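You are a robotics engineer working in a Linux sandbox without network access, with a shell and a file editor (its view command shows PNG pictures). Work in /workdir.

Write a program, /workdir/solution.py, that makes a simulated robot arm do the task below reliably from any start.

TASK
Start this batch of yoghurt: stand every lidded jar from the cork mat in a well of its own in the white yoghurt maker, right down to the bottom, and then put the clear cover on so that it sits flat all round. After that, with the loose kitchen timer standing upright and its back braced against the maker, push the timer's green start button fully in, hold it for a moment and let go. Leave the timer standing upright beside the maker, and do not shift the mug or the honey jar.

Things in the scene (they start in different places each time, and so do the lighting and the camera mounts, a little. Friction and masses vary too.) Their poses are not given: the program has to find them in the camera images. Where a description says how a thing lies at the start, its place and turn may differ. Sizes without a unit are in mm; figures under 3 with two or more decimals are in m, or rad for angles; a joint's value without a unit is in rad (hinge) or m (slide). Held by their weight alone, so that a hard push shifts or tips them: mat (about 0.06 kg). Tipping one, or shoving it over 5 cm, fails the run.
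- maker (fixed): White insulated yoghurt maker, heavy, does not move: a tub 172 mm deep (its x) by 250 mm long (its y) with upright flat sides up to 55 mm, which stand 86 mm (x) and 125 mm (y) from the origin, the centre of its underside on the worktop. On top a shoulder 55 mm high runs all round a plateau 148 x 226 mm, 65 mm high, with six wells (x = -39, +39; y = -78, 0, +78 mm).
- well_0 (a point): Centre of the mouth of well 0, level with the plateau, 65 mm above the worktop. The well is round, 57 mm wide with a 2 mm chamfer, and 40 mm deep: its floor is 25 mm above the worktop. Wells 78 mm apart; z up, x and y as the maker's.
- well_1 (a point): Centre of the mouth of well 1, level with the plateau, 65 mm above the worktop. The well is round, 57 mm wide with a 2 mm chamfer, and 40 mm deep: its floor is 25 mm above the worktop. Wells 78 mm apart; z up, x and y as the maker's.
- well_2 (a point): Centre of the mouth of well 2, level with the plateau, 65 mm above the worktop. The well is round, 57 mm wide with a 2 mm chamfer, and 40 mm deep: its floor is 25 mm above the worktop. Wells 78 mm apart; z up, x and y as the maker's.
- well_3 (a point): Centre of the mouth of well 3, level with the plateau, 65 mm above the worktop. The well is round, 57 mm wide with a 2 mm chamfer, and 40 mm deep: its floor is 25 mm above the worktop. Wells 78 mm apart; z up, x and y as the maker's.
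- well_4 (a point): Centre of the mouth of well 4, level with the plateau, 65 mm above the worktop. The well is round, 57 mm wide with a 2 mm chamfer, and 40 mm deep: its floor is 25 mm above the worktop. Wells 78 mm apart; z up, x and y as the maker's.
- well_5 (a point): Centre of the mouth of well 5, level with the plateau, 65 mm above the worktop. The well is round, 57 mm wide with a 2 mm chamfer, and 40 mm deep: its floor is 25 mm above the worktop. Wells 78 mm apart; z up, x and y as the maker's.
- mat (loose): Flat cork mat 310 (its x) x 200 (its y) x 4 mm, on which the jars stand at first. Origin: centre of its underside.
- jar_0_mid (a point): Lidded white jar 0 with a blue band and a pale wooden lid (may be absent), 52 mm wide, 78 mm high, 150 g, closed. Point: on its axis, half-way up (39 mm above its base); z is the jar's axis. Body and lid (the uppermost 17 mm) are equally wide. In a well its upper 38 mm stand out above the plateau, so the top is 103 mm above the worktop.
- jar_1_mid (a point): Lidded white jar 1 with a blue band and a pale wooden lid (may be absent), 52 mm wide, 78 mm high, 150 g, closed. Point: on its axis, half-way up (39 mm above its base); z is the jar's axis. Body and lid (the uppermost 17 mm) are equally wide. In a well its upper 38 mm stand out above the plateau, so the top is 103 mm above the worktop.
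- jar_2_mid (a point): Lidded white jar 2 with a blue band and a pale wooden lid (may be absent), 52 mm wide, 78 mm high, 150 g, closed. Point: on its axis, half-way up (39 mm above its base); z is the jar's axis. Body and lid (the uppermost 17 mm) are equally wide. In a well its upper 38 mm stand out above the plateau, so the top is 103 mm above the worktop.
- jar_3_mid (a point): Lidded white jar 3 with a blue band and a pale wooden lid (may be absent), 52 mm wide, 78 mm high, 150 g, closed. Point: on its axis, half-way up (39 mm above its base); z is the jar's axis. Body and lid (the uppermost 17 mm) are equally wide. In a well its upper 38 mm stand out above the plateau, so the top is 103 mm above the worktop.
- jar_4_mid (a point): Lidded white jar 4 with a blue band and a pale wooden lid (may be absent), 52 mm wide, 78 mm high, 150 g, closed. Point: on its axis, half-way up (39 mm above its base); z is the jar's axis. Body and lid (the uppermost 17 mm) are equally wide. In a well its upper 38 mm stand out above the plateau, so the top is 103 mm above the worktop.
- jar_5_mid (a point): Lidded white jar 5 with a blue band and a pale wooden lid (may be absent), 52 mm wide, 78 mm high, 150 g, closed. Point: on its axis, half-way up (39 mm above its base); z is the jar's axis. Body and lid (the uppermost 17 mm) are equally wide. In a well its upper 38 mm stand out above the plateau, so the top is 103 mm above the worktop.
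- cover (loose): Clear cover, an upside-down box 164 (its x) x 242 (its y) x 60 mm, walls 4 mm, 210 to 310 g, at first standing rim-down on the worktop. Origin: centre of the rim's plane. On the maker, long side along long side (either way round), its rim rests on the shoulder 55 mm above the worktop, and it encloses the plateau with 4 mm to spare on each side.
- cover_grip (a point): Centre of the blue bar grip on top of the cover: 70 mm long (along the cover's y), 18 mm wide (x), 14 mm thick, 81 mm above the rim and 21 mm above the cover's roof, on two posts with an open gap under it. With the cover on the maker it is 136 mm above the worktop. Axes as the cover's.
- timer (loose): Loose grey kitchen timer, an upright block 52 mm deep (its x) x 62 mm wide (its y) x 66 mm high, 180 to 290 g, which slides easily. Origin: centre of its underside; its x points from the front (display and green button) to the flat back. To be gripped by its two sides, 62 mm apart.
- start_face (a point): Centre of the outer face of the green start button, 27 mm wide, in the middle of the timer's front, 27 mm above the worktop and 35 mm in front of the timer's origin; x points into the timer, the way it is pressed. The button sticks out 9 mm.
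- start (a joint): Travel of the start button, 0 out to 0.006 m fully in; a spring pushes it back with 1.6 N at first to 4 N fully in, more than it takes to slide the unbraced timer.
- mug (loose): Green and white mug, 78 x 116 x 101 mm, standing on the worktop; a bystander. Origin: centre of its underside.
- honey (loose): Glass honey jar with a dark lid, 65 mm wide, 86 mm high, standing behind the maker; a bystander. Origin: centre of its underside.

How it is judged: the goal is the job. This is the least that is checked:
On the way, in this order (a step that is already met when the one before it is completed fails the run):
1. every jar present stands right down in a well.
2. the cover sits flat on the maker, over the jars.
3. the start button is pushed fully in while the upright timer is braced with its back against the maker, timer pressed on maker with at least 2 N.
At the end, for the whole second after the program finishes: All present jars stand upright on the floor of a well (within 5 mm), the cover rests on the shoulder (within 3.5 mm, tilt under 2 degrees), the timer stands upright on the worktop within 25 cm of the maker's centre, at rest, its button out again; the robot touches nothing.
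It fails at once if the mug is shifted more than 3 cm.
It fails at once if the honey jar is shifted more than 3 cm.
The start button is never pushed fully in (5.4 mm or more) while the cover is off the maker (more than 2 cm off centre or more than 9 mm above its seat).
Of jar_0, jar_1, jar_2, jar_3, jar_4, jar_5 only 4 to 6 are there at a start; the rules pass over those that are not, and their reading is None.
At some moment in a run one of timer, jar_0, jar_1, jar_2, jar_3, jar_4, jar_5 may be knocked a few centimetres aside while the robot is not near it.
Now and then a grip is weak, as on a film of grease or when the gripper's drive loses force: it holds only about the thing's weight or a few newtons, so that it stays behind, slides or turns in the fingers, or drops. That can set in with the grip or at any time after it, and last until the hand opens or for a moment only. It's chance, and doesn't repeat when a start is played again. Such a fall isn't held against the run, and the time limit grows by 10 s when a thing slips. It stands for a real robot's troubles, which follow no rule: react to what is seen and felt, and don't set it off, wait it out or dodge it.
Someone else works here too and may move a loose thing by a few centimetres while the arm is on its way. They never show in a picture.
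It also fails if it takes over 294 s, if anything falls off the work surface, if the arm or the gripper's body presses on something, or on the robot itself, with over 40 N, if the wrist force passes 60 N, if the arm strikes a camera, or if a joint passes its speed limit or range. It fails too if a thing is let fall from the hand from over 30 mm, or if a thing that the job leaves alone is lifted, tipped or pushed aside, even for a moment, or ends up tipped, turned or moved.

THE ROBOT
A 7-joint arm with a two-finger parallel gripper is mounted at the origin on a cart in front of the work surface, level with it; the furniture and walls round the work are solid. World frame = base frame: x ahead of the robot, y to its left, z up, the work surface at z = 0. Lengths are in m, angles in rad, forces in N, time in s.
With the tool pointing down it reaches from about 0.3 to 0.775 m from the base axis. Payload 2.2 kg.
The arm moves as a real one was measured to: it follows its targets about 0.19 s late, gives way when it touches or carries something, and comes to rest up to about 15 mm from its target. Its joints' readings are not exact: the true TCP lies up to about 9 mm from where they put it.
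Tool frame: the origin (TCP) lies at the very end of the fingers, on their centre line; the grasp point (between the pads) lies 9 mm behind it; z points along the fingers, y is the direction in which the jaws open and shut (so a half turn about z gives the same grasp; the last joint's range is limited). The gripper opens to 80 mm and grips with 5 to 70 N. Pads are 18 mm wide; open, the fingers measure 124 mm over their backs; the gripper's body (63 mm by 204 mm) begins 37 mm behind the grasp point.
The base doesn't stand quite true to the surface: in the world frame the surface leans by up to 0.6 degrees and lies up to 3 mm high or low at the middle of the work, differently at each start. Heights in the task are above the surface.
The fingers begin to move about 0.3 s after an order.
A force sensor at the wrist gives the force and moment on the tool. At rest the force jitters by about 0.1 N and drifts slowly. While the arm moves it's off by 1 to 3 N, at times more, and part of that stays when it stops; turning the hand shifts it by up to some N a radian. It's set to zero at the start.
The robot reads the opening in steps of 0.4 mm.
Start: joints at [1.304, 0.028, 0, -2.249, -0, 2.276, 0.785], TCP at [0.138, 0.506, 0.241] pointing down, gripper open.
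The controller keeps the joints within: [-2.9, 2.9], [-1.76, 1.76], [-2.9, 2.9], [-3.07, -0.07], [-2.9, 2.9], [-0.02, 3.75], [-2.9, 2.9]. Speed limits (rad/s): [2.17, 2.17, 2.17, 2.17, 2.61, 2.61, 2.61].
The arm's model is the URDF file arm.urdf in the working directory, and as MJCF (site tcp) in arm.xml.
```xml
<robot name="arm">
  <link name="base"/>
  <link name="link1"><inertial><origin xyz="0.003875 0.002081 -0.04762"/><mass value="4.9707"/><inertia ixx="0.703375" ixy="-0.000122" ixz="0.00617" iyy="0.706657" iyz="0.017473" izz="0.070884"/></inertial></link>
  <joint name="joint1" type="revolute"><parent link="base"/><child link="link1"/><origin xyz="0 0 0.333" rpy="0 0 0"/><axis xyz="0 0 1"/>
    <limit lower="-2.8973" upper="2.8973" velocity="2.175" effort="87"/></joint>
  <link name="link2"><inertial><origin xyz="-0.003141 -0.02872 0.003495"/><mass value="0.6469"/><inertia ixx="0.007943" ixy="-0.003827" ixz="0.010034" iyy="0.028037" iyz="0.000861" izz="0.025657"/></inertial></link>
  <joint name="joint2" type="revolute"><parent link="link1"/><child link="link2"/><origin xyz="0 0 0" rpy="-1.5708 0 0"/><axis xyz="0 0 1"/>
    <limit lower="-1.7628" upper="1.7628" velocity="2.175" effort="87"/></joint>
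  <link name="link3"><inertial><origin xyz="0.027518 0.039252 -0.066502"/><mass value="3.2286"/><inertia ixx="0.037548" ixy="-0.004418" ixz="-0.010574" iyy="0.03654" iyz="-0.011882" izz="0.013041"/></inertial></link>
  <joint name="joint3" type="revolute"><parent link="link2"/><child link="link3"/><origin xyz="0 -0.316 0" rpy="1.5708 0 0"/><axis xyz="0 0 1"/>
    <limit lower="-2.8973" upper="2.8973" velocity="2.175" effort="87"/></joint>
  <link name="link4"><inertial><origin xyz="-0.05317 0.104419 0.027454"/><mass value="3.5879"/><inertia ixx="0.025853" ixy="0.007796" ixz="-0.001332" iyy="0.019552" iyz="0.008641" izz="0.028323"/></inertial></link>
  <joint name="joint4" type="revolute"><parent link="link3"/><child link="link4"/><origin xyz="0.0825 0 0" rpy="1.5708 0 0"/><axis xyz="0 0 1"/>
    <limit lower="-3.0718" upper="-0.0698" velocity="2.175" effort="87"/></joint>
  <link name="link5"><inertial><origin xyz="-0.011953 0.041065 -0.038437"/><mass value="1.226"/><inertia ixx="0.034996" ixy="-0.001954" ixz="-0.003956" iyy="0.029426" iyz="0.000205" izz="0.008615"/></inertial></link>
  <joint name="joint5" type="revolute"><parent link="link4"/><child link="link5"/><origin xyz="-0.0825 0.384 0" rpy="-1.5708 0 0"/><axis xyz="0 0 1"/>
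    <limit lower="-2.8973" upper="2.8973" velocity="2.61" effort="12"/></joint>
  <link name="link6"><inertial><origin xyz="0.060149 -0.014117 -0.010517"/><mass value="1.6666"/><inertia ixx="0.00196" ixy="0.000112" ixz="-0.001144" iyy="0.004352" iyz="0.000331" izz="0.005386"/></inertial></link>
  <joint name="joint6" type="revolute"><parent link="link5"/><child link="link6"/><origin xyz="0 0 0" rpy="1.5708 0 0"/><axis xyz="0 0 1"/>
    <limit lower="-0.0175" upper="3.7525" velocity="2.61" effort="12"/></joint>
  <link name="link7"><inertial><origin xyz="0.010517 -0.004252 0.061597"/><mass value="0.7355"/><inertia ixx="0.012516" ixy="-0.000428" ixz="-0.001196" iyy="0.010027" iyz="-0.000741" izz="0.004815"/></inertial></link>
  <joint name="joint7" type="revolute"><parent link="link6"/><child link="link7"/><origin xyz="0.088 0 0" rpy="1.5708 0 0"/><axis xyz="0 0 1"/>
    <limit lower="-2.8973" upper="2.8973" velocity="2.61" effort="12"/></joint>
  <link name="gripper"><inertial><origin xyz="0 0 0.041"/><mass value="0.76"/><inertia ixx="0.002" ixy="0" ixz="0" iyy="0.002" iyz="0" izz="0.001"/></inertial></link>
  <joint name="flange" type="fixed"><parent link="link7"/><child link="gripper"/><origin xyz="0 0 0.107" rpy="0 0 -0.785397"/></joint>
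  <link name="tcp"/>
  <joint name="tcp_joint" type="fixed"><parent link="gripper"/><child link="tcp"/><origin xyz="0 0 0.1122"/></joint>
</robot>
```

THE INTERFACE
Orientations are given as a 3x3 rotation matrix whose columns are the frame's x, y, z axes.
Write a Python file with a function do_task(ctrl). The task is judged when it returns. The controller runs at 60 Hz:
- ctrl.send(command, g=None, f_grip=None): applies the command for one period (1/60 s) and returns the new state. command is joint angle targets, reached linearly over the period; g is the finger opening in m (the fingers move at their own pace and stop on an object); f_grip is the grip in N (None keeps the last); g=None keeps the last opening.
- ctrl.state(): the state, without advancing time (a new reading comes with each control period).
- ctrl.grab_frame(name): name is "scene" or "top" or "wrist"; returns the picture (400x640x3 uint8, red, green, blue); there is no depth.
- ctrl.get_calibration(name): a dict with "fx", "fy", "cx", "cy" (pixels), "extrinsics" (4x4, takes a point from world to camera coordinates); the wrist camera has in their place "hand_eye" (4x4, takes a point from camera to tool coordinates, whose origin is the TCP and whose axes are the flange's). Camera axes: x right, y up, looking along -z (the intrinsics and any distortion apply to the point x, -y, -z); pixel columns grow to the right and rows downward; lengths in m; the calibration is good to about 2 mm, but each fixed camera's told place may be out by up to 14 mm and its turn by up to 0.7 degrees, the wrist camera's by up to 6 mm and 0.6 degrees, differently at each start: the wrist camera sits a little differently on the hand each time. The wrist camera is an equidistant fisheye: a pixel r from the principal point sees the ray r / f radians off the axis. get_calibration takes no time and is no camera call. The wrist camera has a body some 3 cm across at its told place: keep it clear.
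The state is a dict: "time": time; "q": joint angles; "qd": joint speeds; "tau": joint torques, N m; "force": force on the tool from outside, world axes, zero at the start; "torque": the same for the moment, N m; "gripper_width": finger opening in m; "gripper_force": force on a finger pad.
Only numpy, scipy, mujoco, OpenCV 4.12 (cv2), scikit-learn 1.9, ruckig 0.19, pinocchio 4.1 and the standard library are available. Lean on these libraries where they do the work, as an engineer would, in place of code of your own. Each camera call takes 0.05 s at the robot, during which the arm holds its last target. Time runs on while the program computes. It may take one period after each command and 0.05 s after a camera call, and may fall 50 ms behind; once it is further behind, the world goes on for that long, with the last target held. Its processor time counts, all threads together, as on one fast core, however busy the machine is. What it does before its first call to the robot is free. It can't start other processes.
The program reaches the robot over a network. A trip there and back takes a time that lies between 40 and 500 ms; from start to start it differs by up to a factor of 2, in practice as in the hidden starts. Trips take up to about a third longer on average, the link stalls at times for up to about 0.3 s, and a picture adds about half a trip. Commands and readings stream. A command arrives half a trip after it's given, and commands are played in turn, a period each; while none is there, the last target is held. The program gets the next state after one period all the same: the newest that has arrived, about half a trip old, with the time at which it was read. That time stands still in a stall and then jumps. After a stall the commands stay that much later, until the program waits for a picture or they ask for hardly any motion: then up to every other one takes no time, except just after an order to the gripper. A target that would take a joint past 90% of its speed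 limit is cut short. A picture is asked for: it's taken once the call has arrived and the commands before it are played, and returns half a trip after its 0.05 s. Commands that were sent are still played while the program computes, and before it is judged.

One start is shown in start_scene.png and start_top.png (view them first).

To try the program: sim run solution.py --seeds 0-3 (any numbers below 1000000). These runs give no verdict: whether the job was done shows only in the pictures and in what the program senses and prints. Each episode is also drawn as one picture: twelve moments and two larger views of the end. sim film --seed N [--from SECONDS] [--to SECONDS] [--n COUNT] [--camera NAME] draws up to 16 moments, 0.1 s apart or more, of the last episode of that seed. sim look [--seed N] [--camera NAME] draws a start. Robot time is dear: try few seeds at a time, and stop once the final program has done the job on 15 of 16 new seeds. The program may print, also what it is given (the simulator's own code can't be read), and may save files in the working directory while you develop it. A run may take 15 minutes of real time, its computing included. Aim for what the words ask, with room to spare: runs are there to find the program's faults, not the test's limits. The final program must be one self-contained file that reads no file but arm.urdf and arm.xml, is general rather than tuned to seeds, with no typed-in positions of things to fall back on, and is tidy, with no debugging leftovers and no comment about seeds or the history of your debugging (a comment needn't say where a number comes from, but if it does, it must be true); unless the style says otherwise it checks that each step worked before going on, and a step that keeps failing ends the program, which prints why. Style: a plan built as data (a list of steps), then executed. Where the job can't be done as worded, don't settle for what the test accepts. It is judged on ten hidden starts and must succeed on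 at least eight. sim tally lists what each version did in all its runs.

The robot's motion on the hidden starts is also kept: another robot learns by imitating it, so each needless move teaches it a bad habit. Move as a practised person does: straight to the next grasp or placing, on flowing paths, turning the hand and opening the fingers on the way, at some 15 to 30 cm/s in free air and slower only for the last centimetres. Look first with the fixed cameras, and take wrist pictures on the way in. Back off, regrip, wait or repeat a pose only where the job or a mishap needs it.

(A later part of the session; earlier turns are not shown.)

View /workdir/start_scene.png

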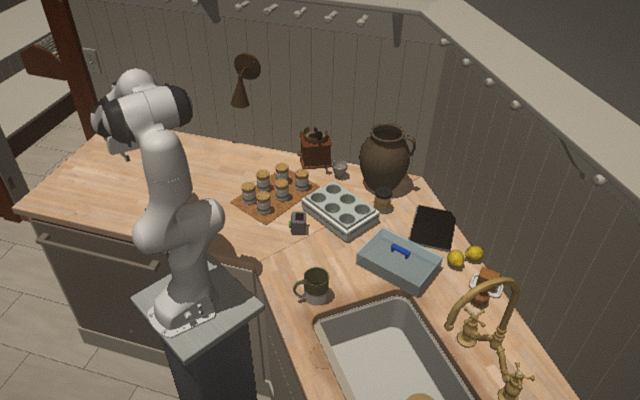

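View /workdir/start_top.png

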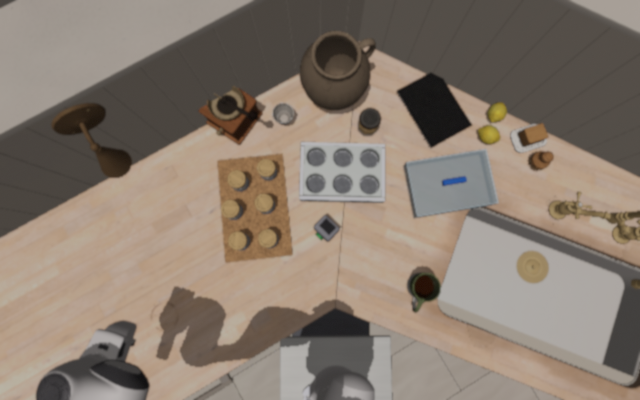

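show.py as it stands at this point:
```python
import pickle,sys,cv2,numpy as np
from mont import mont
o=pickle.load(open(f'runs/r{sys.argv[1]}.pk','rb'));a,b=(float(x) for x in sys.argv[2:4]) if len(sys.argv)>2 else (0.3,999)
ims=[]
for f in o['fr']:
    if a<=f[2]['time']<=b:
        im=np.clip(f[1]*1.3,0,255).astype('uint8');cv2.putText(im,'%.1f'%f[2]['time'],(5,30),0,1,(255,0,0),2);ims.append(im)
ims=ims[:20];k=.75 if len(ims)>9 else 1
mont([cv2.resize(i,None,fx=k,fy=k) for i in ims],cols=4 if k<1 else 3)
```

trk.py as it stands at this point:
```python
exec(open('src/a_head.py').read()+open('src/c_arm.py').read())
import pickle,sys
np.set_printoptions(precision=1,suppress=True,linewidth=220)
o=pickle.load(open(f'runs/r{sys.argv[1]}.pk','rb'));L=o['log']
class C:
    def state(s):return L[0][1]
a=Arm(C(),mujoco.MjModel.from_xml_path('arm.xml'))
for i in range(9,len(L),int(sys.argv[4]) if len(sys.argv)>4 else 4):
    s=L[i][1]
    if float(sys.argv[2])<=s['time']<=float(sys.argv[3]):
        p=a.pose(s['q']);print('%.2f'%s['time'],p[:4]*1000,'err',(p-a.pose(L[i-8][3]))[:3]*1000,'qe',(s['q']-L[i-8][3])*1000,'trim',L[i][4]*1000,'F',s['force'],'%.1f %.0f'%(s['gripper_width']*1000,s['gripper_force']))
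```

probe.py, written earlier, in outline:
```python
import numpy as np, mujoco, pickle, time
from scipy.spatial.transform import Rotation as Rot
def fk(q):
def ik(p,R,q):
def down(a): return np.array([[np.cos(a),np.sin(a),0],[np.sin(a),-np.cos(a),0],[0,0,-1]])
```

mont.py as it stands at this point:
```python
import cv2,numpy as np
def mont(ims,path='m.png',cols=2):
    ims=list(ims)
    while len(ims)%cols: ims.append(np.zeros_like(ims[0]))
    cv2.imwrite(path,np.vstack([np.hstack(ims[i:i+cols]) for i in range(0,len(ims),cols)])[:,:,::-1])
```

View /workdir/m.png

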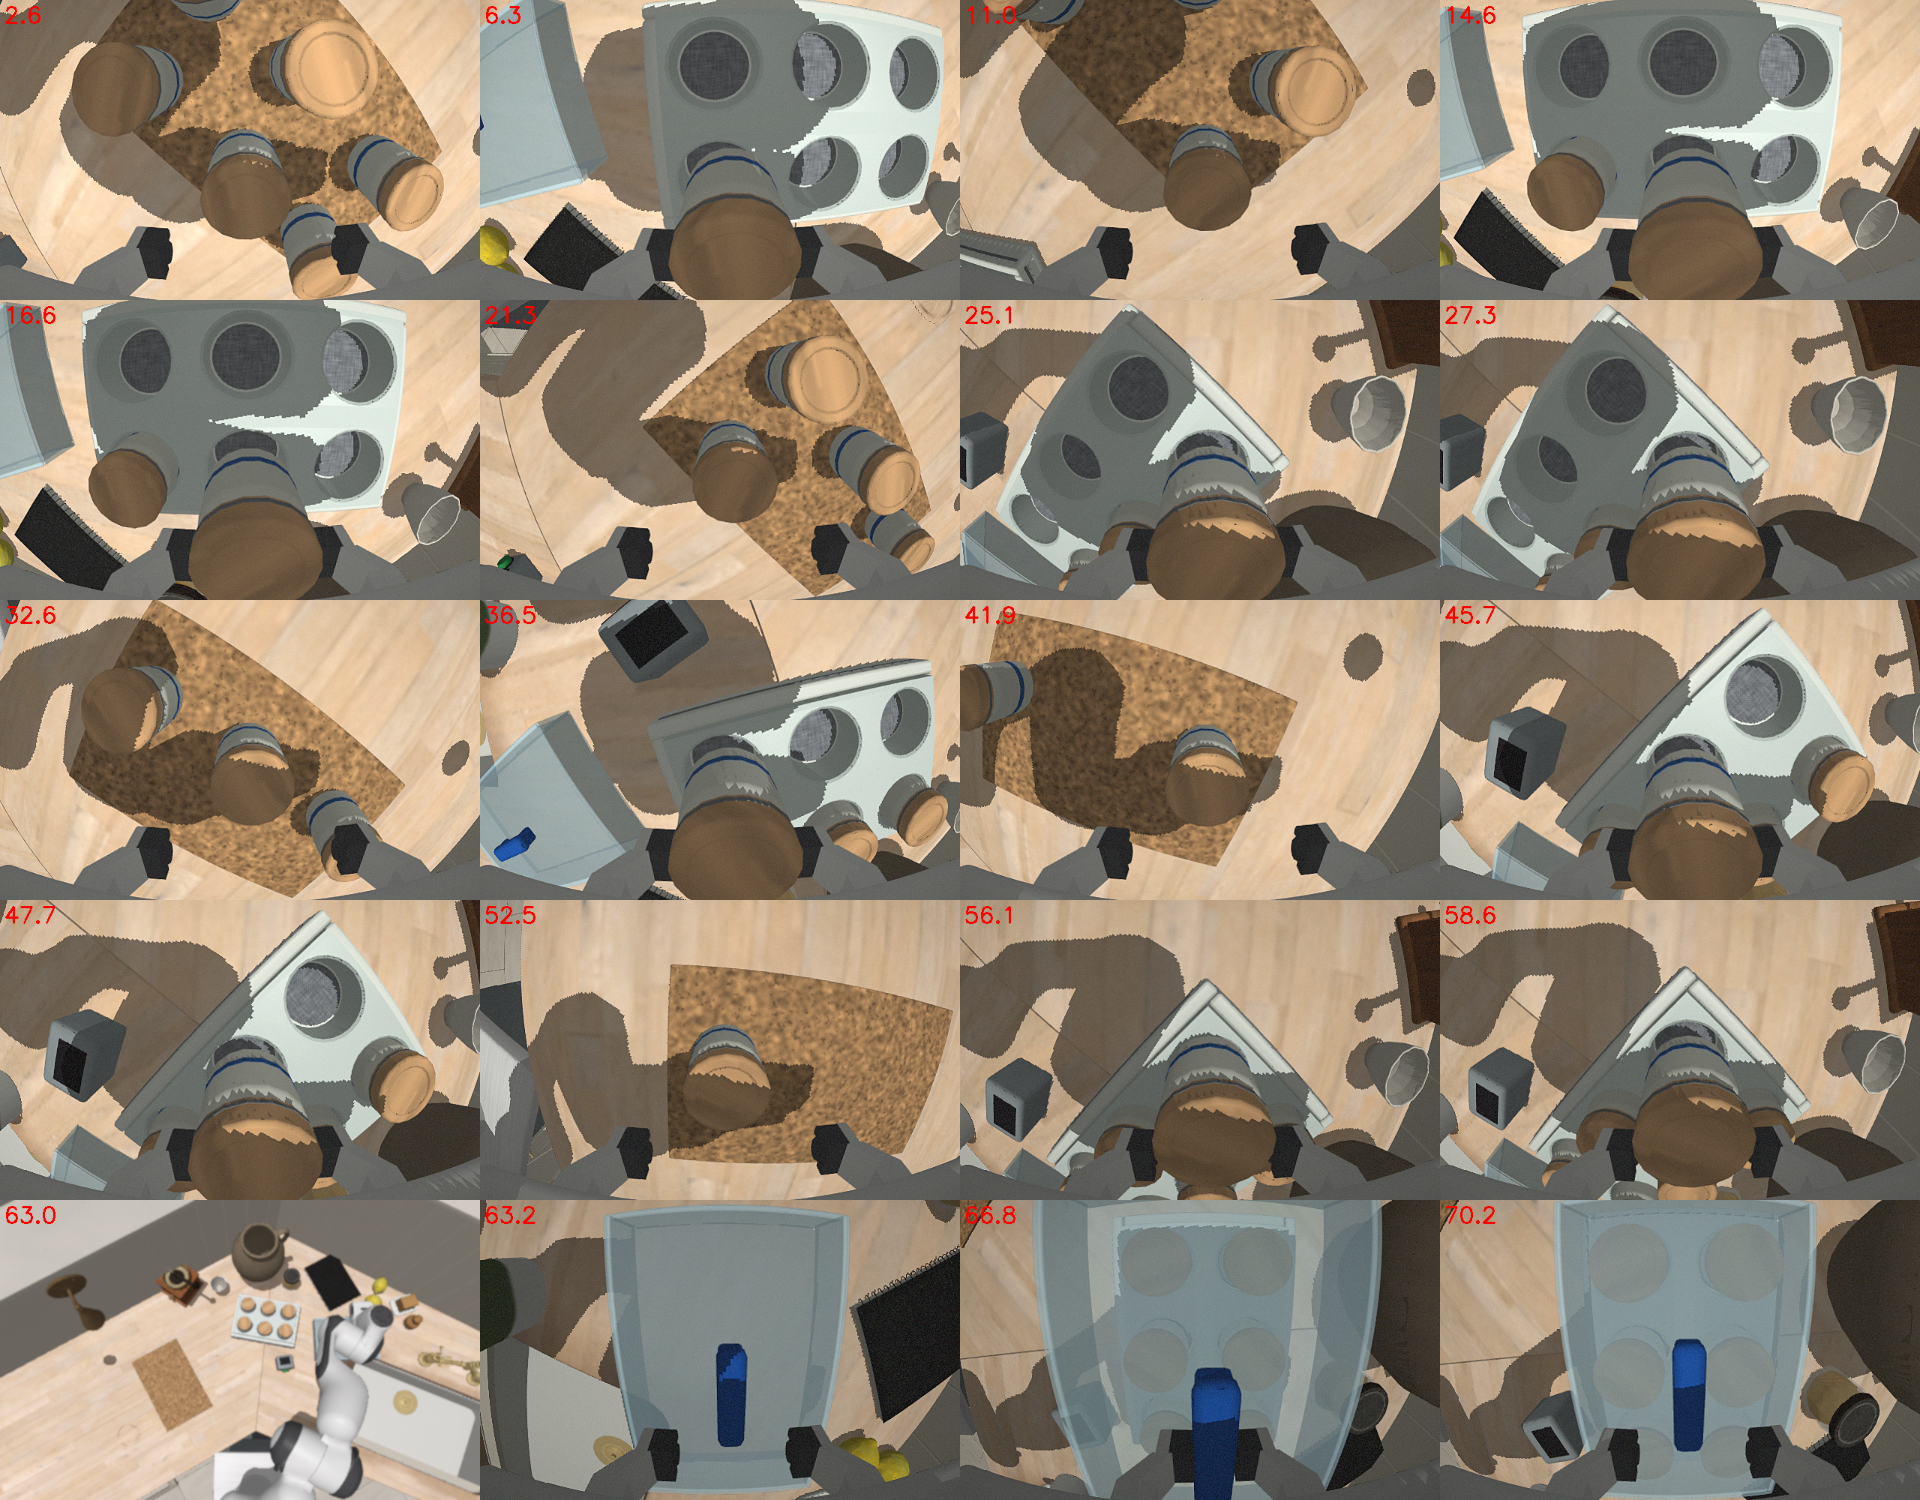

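```bash
cd /workdir; python show.py 0 72 72.5; cp m.png m2.png; python trk.py 0 52.3 55 6; sim film --seed 0 --from 52.4 --to 55.4 --n 12 --camera wrist
```

View /workdir/m2.png

```text
52.53 [ 308.1  306.3  128.2 2191.8] err [ 2.1 -0.6 -0.2] qe [-7.7  3.   3.4  3.1 -2.6  0.3 -1.2] trim [-3.5 -1.7  1.8 -0.6 -1.1 -1.9 -2.8] F [-1.4 -0.4  0. ] 75.8 0
52.63 [ 308.   306.4  128.2 2191.9] err [ 2.  -0.5 -0.2] qe [-7.5  3.1  3.4  3.1 -2.6  0.3 -1.2] trim [-3.2 -2.   1.4 -0.9 -0.8 -1.9 -3.1] F [-1.3 -0.4 -0. ] 75.8 0
52.73 [ 307.9  306.3  128.1 2192. ] err [ 1.9 -0.6  0.1] qe [-7.7  1.9  3.6  2.9 -2.5 -0.9 -1.2] trim [-2.2 -2.6  0.7 -1.6 -0.2 -2.  -3.5] F [-1.1 -0.3  0.4] 75.8 0
52.83 [ 307.6  306.3  124.4 2192.4] err [ 1.6 -0.6  1. ] qe [-8.6 -1.2  5.   2.3 -2.2 -3.2 -1.4] trim [-0.9 -3.1  0.1 -2.   0.2 -1.9 -3.3] F [-0.6 -0.5  1.1] 75.8 0
52.93 [ 307.2  306.3  114.8 2192.8] err [ 1.2 -0.7  0.6] qe [-8.6 -1.1  5.3  1.  -1.9 -2.1 -1.5] trim [ 0.1 -3.3 -0.5 -2.2  0.5 -2.  -3.2] F [-1.3 -0.8  0.5] 75.8 0
53.03 [ 306.7  306.2  104.1 2193.3] err [ 0.8 -0.9 -0.1] qe [-7.8  0.1  4.8  0.  -1.9 -0.5 -1.5] trim [ 1.  -3.4 -1.1 -2.3  0.7 -2.  -3. ] F [-1.1 -0.5 -0. ] 75.8 0
53.13 [ 306.2  306.    93.7 2193.8] err [ 0.2 -1.3 -0.4] qe [-6.8 -0.2  4.1 -1.7 -2.4  0.8 -1.2] trim [ 1.9 -3.5 -1.6 -2.2  0.9 -2.1 -2.8] F [-1.1  0.1  0.4] 75.8 0
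53.23 [ 306.   306.1   83.8 2194.4] err [ 0.  -1.3 -0.3] qe [-5.9 -0.9  3.4 -2.2 -3.2  0.5 -0.5] trim [ 2.7 -3.5 -2.1 -2.   1.2 -2.2 -2.7] F [-1.1 -0.7 -0.4] 75.8 0
53.33 [ 306.2  306.7   74.3 2194.9] err [ 0.2 -0.9  0.1] qe [-5.  -1.1  2.8 -1.2 -4.3 -0.4  0.3] trim [ 3.3 -3.5 -2.4 -1.8  1.7 -2.3 -2.7] F [-1.6  0.1 -0.1] 75.8 0
53.43 [ 306.4  307.1   67.5 2194.5] err [ 0.5 -0.5  0. ] qe [-4.2 -0.1  2.2 -0.  -4.2 -0.2  1. ] trim [ 3.8 -3.5 -2.7 -1.7  2.2 -2.4 -2.7] F [-1.4 -0.1 -0.4] 75.8 0
53.53 [ 306.5  307.4   66.  2194.1] err [ 0.5 -0.2  0.1] qe [-3.3  0.2  1.7  0.5 -3.5 -0.2  1.1] trim [ 3.8 -3.5 -2.7 -1.7  2.2 -2.4 -2.7] F [-1.2 -0.5 -0.1] 69.1 0
53.63 [ 306.6  307.7   66.2 2193.9] err [0.7 0.1 0.2] qe [-2.6  0.1  1.4  1.1 -2.9 -0.2  1.1] trim [ 3.8 -3.5 -2.7 -1.7  2.2 -2.4 -2.7] F [-1.2 -0.1  0.2] 59.6 0
53.73 [ 306.7  307.8   66.2 2193.8] err [0.7 0.2 0.2] qe [-2.3  0.3  1.1  1.3 -2.6 -0.1  1.1] trim [ 3.8 -3.5 -2.7 -1.7  2.2 -2.4 -2.7] F [-1.7 -0.8  1.2] 51.4 40
53.83 [ 306.7  307.9   66.2 2193.7] err [0.7 0.2 0.2] qe [-2.2  0.3  1.1  1.3 -2.6 -0.   1.2] trim [ 4.1 -3.6 -2.9 -1.9  2.5 -2.4 -2.9] F [-2.  -0.9  0.9] 51.4 40
53.93 [ 306.7  307.9   66.2 2193.7] err [0.7 0.2 0.2] qe [-2.2  0.3  1.1  1.3 -2.6  0.1  1.1] trim [ 4.7 -3.7 -3.1 -2.2  3.2 -2.4 -3.2] F [-1.8 -0.7  0.2] 51.7 15
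54.03 [ 306.9  308.1   66.7 2193.4] err [ 0.9  0.5 -0.3] qe [-2.1  2.6  1.   1.9 -2.4  2.8  1.3] trim [ 5.2 -3.7 -3.4 -2.5  3.7 -2.4 -3.5] F [-1.6 -0.1 -1.6] 51.7 13
54.13 [ 308.7  307.1   72.  2192.4] err [ 0.7  1.1 -0.8] qe [ 1.5  4.7 -0.8  3.  -1.9  4.   3.5] trim [ 5.4 -3.6 -3.4 -2.8  4.  -2.4 -3.6] F [-2.5 -0.3 -1.9] 51.7 13
54.23 [ 317.   300.2   81.4 2192.1] err [-0.7  1.9 -0.2] qe [ 7.9  2.  -3.3  0.9 -0.3  3.8  6.2] trim [ 5.4 -3.6 -3.3 -3.   4.1 -2.4 -3.7] F [-2.6  1.1 -0.7] 51.4 40
54.33 [ 334.6  285.9   89.  2191.7] err [-1.3  2.   0.4] qe [11.3 -1.  -5.6 -1.1  0.3  2.7  7.1] trim [ 5.3 -3.6 -3.1 -3.   4.1 -2.3 -3.6] F [-1.3  0.1 -1.3] 51.4 40
54.43 [ 356.2  269.2   94.6 2191.4] err [-0.7  1.8  0.5] qe [12.  -0.7 -7.4 -0.2  0.5  2.2  6.2] trim [ 5.1 -3.5 -2.8 -3.1  4.1 -2.3 -3.6] F [-0.9  0.  -1.8] 51.4 40
54.53 [ 377.5  252.7  100.2 2191.3] err [-0.4  1.9  0.6] qe [12.4 -0.9 -8.   0.2  0.6  1.7  5.9] trim [ 5.1 -3.5 -2.7 -3.1  4.1 -2.3 -3.5] F [-1.   0.8 -1.5] 51.4 40
54.63 [ 398.3  236.3  106.2 2191.6] err [-0.6  2.1  1.2] qe [12.9 -2.9 -7.9 -0.7  0.8  1.   6.1] trim [ 5.  -3.4 -2.5 -3.2  4.1 -2.2 -3.5] F [-1.5 -0.9 -1.2] 51.4 40
54.73 [ 419.2  220.1  111.6 2191.8] err [-0.7  2.5  1.1] qe [13.7 -2.4 -8.  -0.6  0.9  1.4  6.4] trim [ 4.7 -3.3 -2.2 -3.4  4.  -2.1 -3.4] F [-2.5  0.1 -1.3] 51.4 40
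54.83 [ 440.2  203.7  116.5 2192. ] err [-0.6  2.7  0.6] qe [14.4 -0.8 -8.3 -0.1  0.9  2.3  6.4] trim [ 4.4 -3.3 -1.8 -3.6  4.  -2.  -3.4] F [-1.2 -0.3 -2.1] 51.4 40
54.93 [ 461.3  187.2  121.5 2192. ] err [-0.5  2.8  0.1] qe [14.8  0.6 -8.8  0.2  1.   2.9  6.3] trim [ 4.1 -3.4 -1.4 -3.9  3.9 -1.9 -3.3] F [-0.6 -0.4 -2.5] 51.4 40
picture: /workdir/pics/part_0_0.png
```

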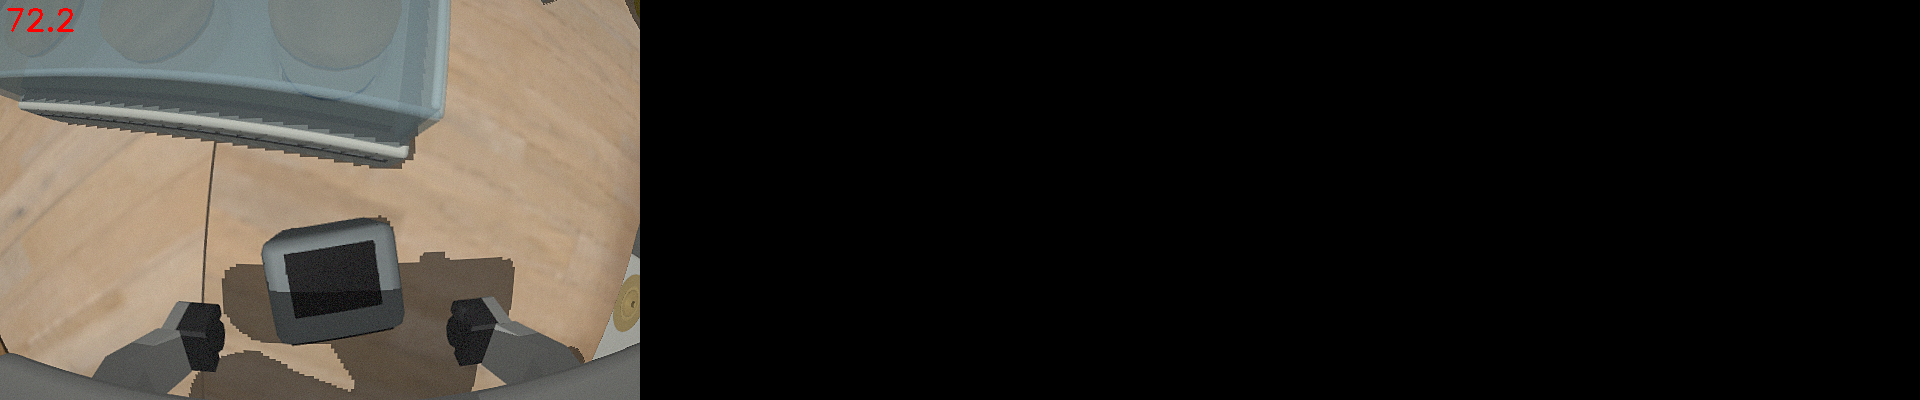

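```bash
cd /workdir; cat > ident5.py <<'E'
import pickle,sys,numpy as np,mujoco
from probe import m,d
from scipy.signal import savgol_filter as sg
np.set_printoptions(precision=2,suppress=True,linewidth=200)
for f in sys.argv[1:]:
    L=pickle.load(open(f,'rb'))['log'];R=[]
    Q=np.array([l[1]['q'] for l in L]);V=np.array([l[1]['qd'] for l in L]);T=np.array([l[1]['tau'] for l in L]);t=np.array([l[1]['time'] for l in L]);F=np.array([l[1]['force'] for l in L]);Wd=np.array([l[1]['gripper_width'] for l in L])
    A=sg(V,9,2,deriv=1,delta=1/60,axis=0);Vs=sg(Q,7,2,deriv=1,delta=1/60,axis=0)
    for i in range(12,len(L)-6):
        if abs(t[i+5]-t[i-5]-10/60)>.012 or np.linalg.norm(F[i])>4.5: continue
        d.qpos[:]=Q[i];d.qvel[:]=V[i];mujoco.mj_forward(m,d);M=np.zeros(7);mujoco.mj_mulM(m,d,M,A[i])
        J=np.zeros((6,7));mujoco.mj_jac(m,d,J[:3],J[3:],d.xpos[-1],m.nbody-1)
        R.append((Vs[i],T[i]-M-d.qfrc_bias-J[2]*(2.4+1.5*(L[i][1]['gripper_force']>5)),M))
    R=np.array(R);E=[-2,-.4,-.15,-.05,-.015,-.004,.004,.015,.05,.15,.4,2];print(f,E)
    for j in range(7):
        ok=abs(R[:,2,j])<.6
        print(j,' '.join('%5.2f±%.2f'%(np.median(x),x.std()) if len(x)>4 else '    -     ' for x in[R[ok&(R[:,0,j]>a)&(R[:,0,j]<=b),1,j] for a,b in zip(E,E[1:])]))
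E
python ident5.py runs/r0.pk data/c0.pk
cat > shape.py <<'E'
exec(open('dev.py').read())
import sys
from scipy.optimize import least_squares
np.set_printoptions(precision=2,suppress=True,linewidth=200)
o=pickle.load(open('runs/r0.pk','rb'));cal=o['cal']['wrist']
x=np.load('x0.npy');HT=frame(cal['hand_eye'][:3,3]+x[:3],Rotation.from_rotvec(x[3:6]).as_matrix()@cal['hand_eye'][:3,:3])
from mont import mont
ims=[]
for f in o['fr']:
    if f[0]=='wrist' and abs(f[2]['gripper_width']-.052)<.001 and f[2]['time'] <40 and len(ims)<3 and f[2]['time']>14:
        v=View(f[1],cal,HT);r=fit(v,jar_outline,frame((.001,0,.053),np.diag([1,-1,-1.])),np.array([2*MM,MM,2*MM,.3*DEG,DEG,.1*DEG]))
        im=cv2.resize(np.clip(f[1]*1.7,0,255).astype('uint8'),None,fx=3.4,fy=3.4,interpolation=cv2.INTER_CUBIC)
        for p in lay_over(v,jar_outline,r.pose)[1]: cv2.circle(im,tuple(((p+.5)*3.4-.5).round().astype(int)),2,(255,0,0),-1)
        ims.append(im[560:1360,800:1440])
mont(ims,cols=3)
E
python shape.py
```

View /workdir/m.png

```text
runs/r0.pk [-2, -0.4, -0.15, -0.05, -0.015, -0.004, 0.004, 0.015, 0.05, 0.15, 0.4, 2]
0 -0.78±0.17 -0.97±0.11     -      -1.23±0.26 -1.22±0.21 -0.42±0.74  0.57±0.20  0.77±0.18  0.65±0.22  0.20±0.18  0.42±0.16
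1 -1.49±0.18 -1.35±0.12 -1.29±0.13 -1.33±0.21 -1.30±0.28  0.76±1.34  2.67±1.12  0.95±0.59  0.90±0.23  0.89±0.15  1.14±0.10
2     -          -      -0.95±0.26 -0.73±0.18 -0.80±0.20 -0.00±0.62  0.64±0.19  0.71±0.16  0.73±0.16  0.84±0.07  0.83±0.08
3 -0.68±0.10 -0.81±0.12 -0.89±0.17 -0.70±0.19 -0.77±0.18 -0.04±0.58  0.49±0.42  0.53±0.32  0.49±0.21  0.44±0.12  0.45±0.15
4 -0.71±0.07 -0.80±0.10 -0.90±0.06 -0.88±0.07 -0.89±0.07 -0.04±0.61  0.87±0.07  0.86±0.06  0.90±0.08  0.92±0.07     -     
5 -0.86±0.04 -0.82±0.08 -0.83±0.08 -0.79±0.10 -0.73±0.18  0.22±0.45  0.56±0.14  0.64±0.11  0.66±0.09  0.64±0.09  0.58±0.07
6 -0.32±0.05 -0.33±0.05 -0.33±0.05 -0.34±0.05 -0.33±0.05  0.01±0.23  0.32±0.07  0.34±0.06  0.33±0.05  0.33±0.05  0.32±0.05
data/c0.pk [-2, -0.4, -0.15, -0.05, -0.015, -0.004, 0.004, 0.015, 0.05, 0.15, 0.4, 2]
0 -0.73±0.26     -      -1.10±0.14 -1.14±0.11 -1.11±0.22 -0.82±0.40  0.38±0.20  0.73±0.22  0.62±0.12  0.51±0.07  0.13±0.18
1 -1.31±0.08 -1.27±0.09 -1.27±0.12 -1.28±0.31 -1.33±0.16 -0.61±0.83  0.85±0.21  0.85±0.13  0.88±0.11  0.88±0.13  0.99±0.13
2     -          -          -          -      -0.70±0.23 -0.20±0.43  0.99±0.26  0.65±0.22     -          -          -     
3 -0.70±0.09 -0.84±0.09 -0.87±0.10 -0.86±0.09 -0.87±0.11  0.50±0.60  0.51±0.16  0.50±0.14  0.61±0.12  0.62±0.09  0.35±0.20
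4 -0.69±0.11 -0.73±0.07 -0.75±0.15 -0.76±0.14 -0.79±0.27 -0.03±0.48  1.00±0.15  0.97±0.12  1.00±0.11  0.97±0.11  0.87±0.11
5 -0.81±0.14 -0.84±0.08 -0.84±0.09 -0.80±0.12 -0.77±0.11 -0.62±0.58  0.53±0.11  0.52±0.08  0.55±0.09  0.54±0.10  0.53±0.09
6 -0.29±0.06 -0.31±0.06 -0.33±0.06 -0.33±0.05 -0.32±0.08  0.16±0.29  0.31±0.06  0.34±0.06  0.33±0.05  0.31±0.05  0.28±0.06
```

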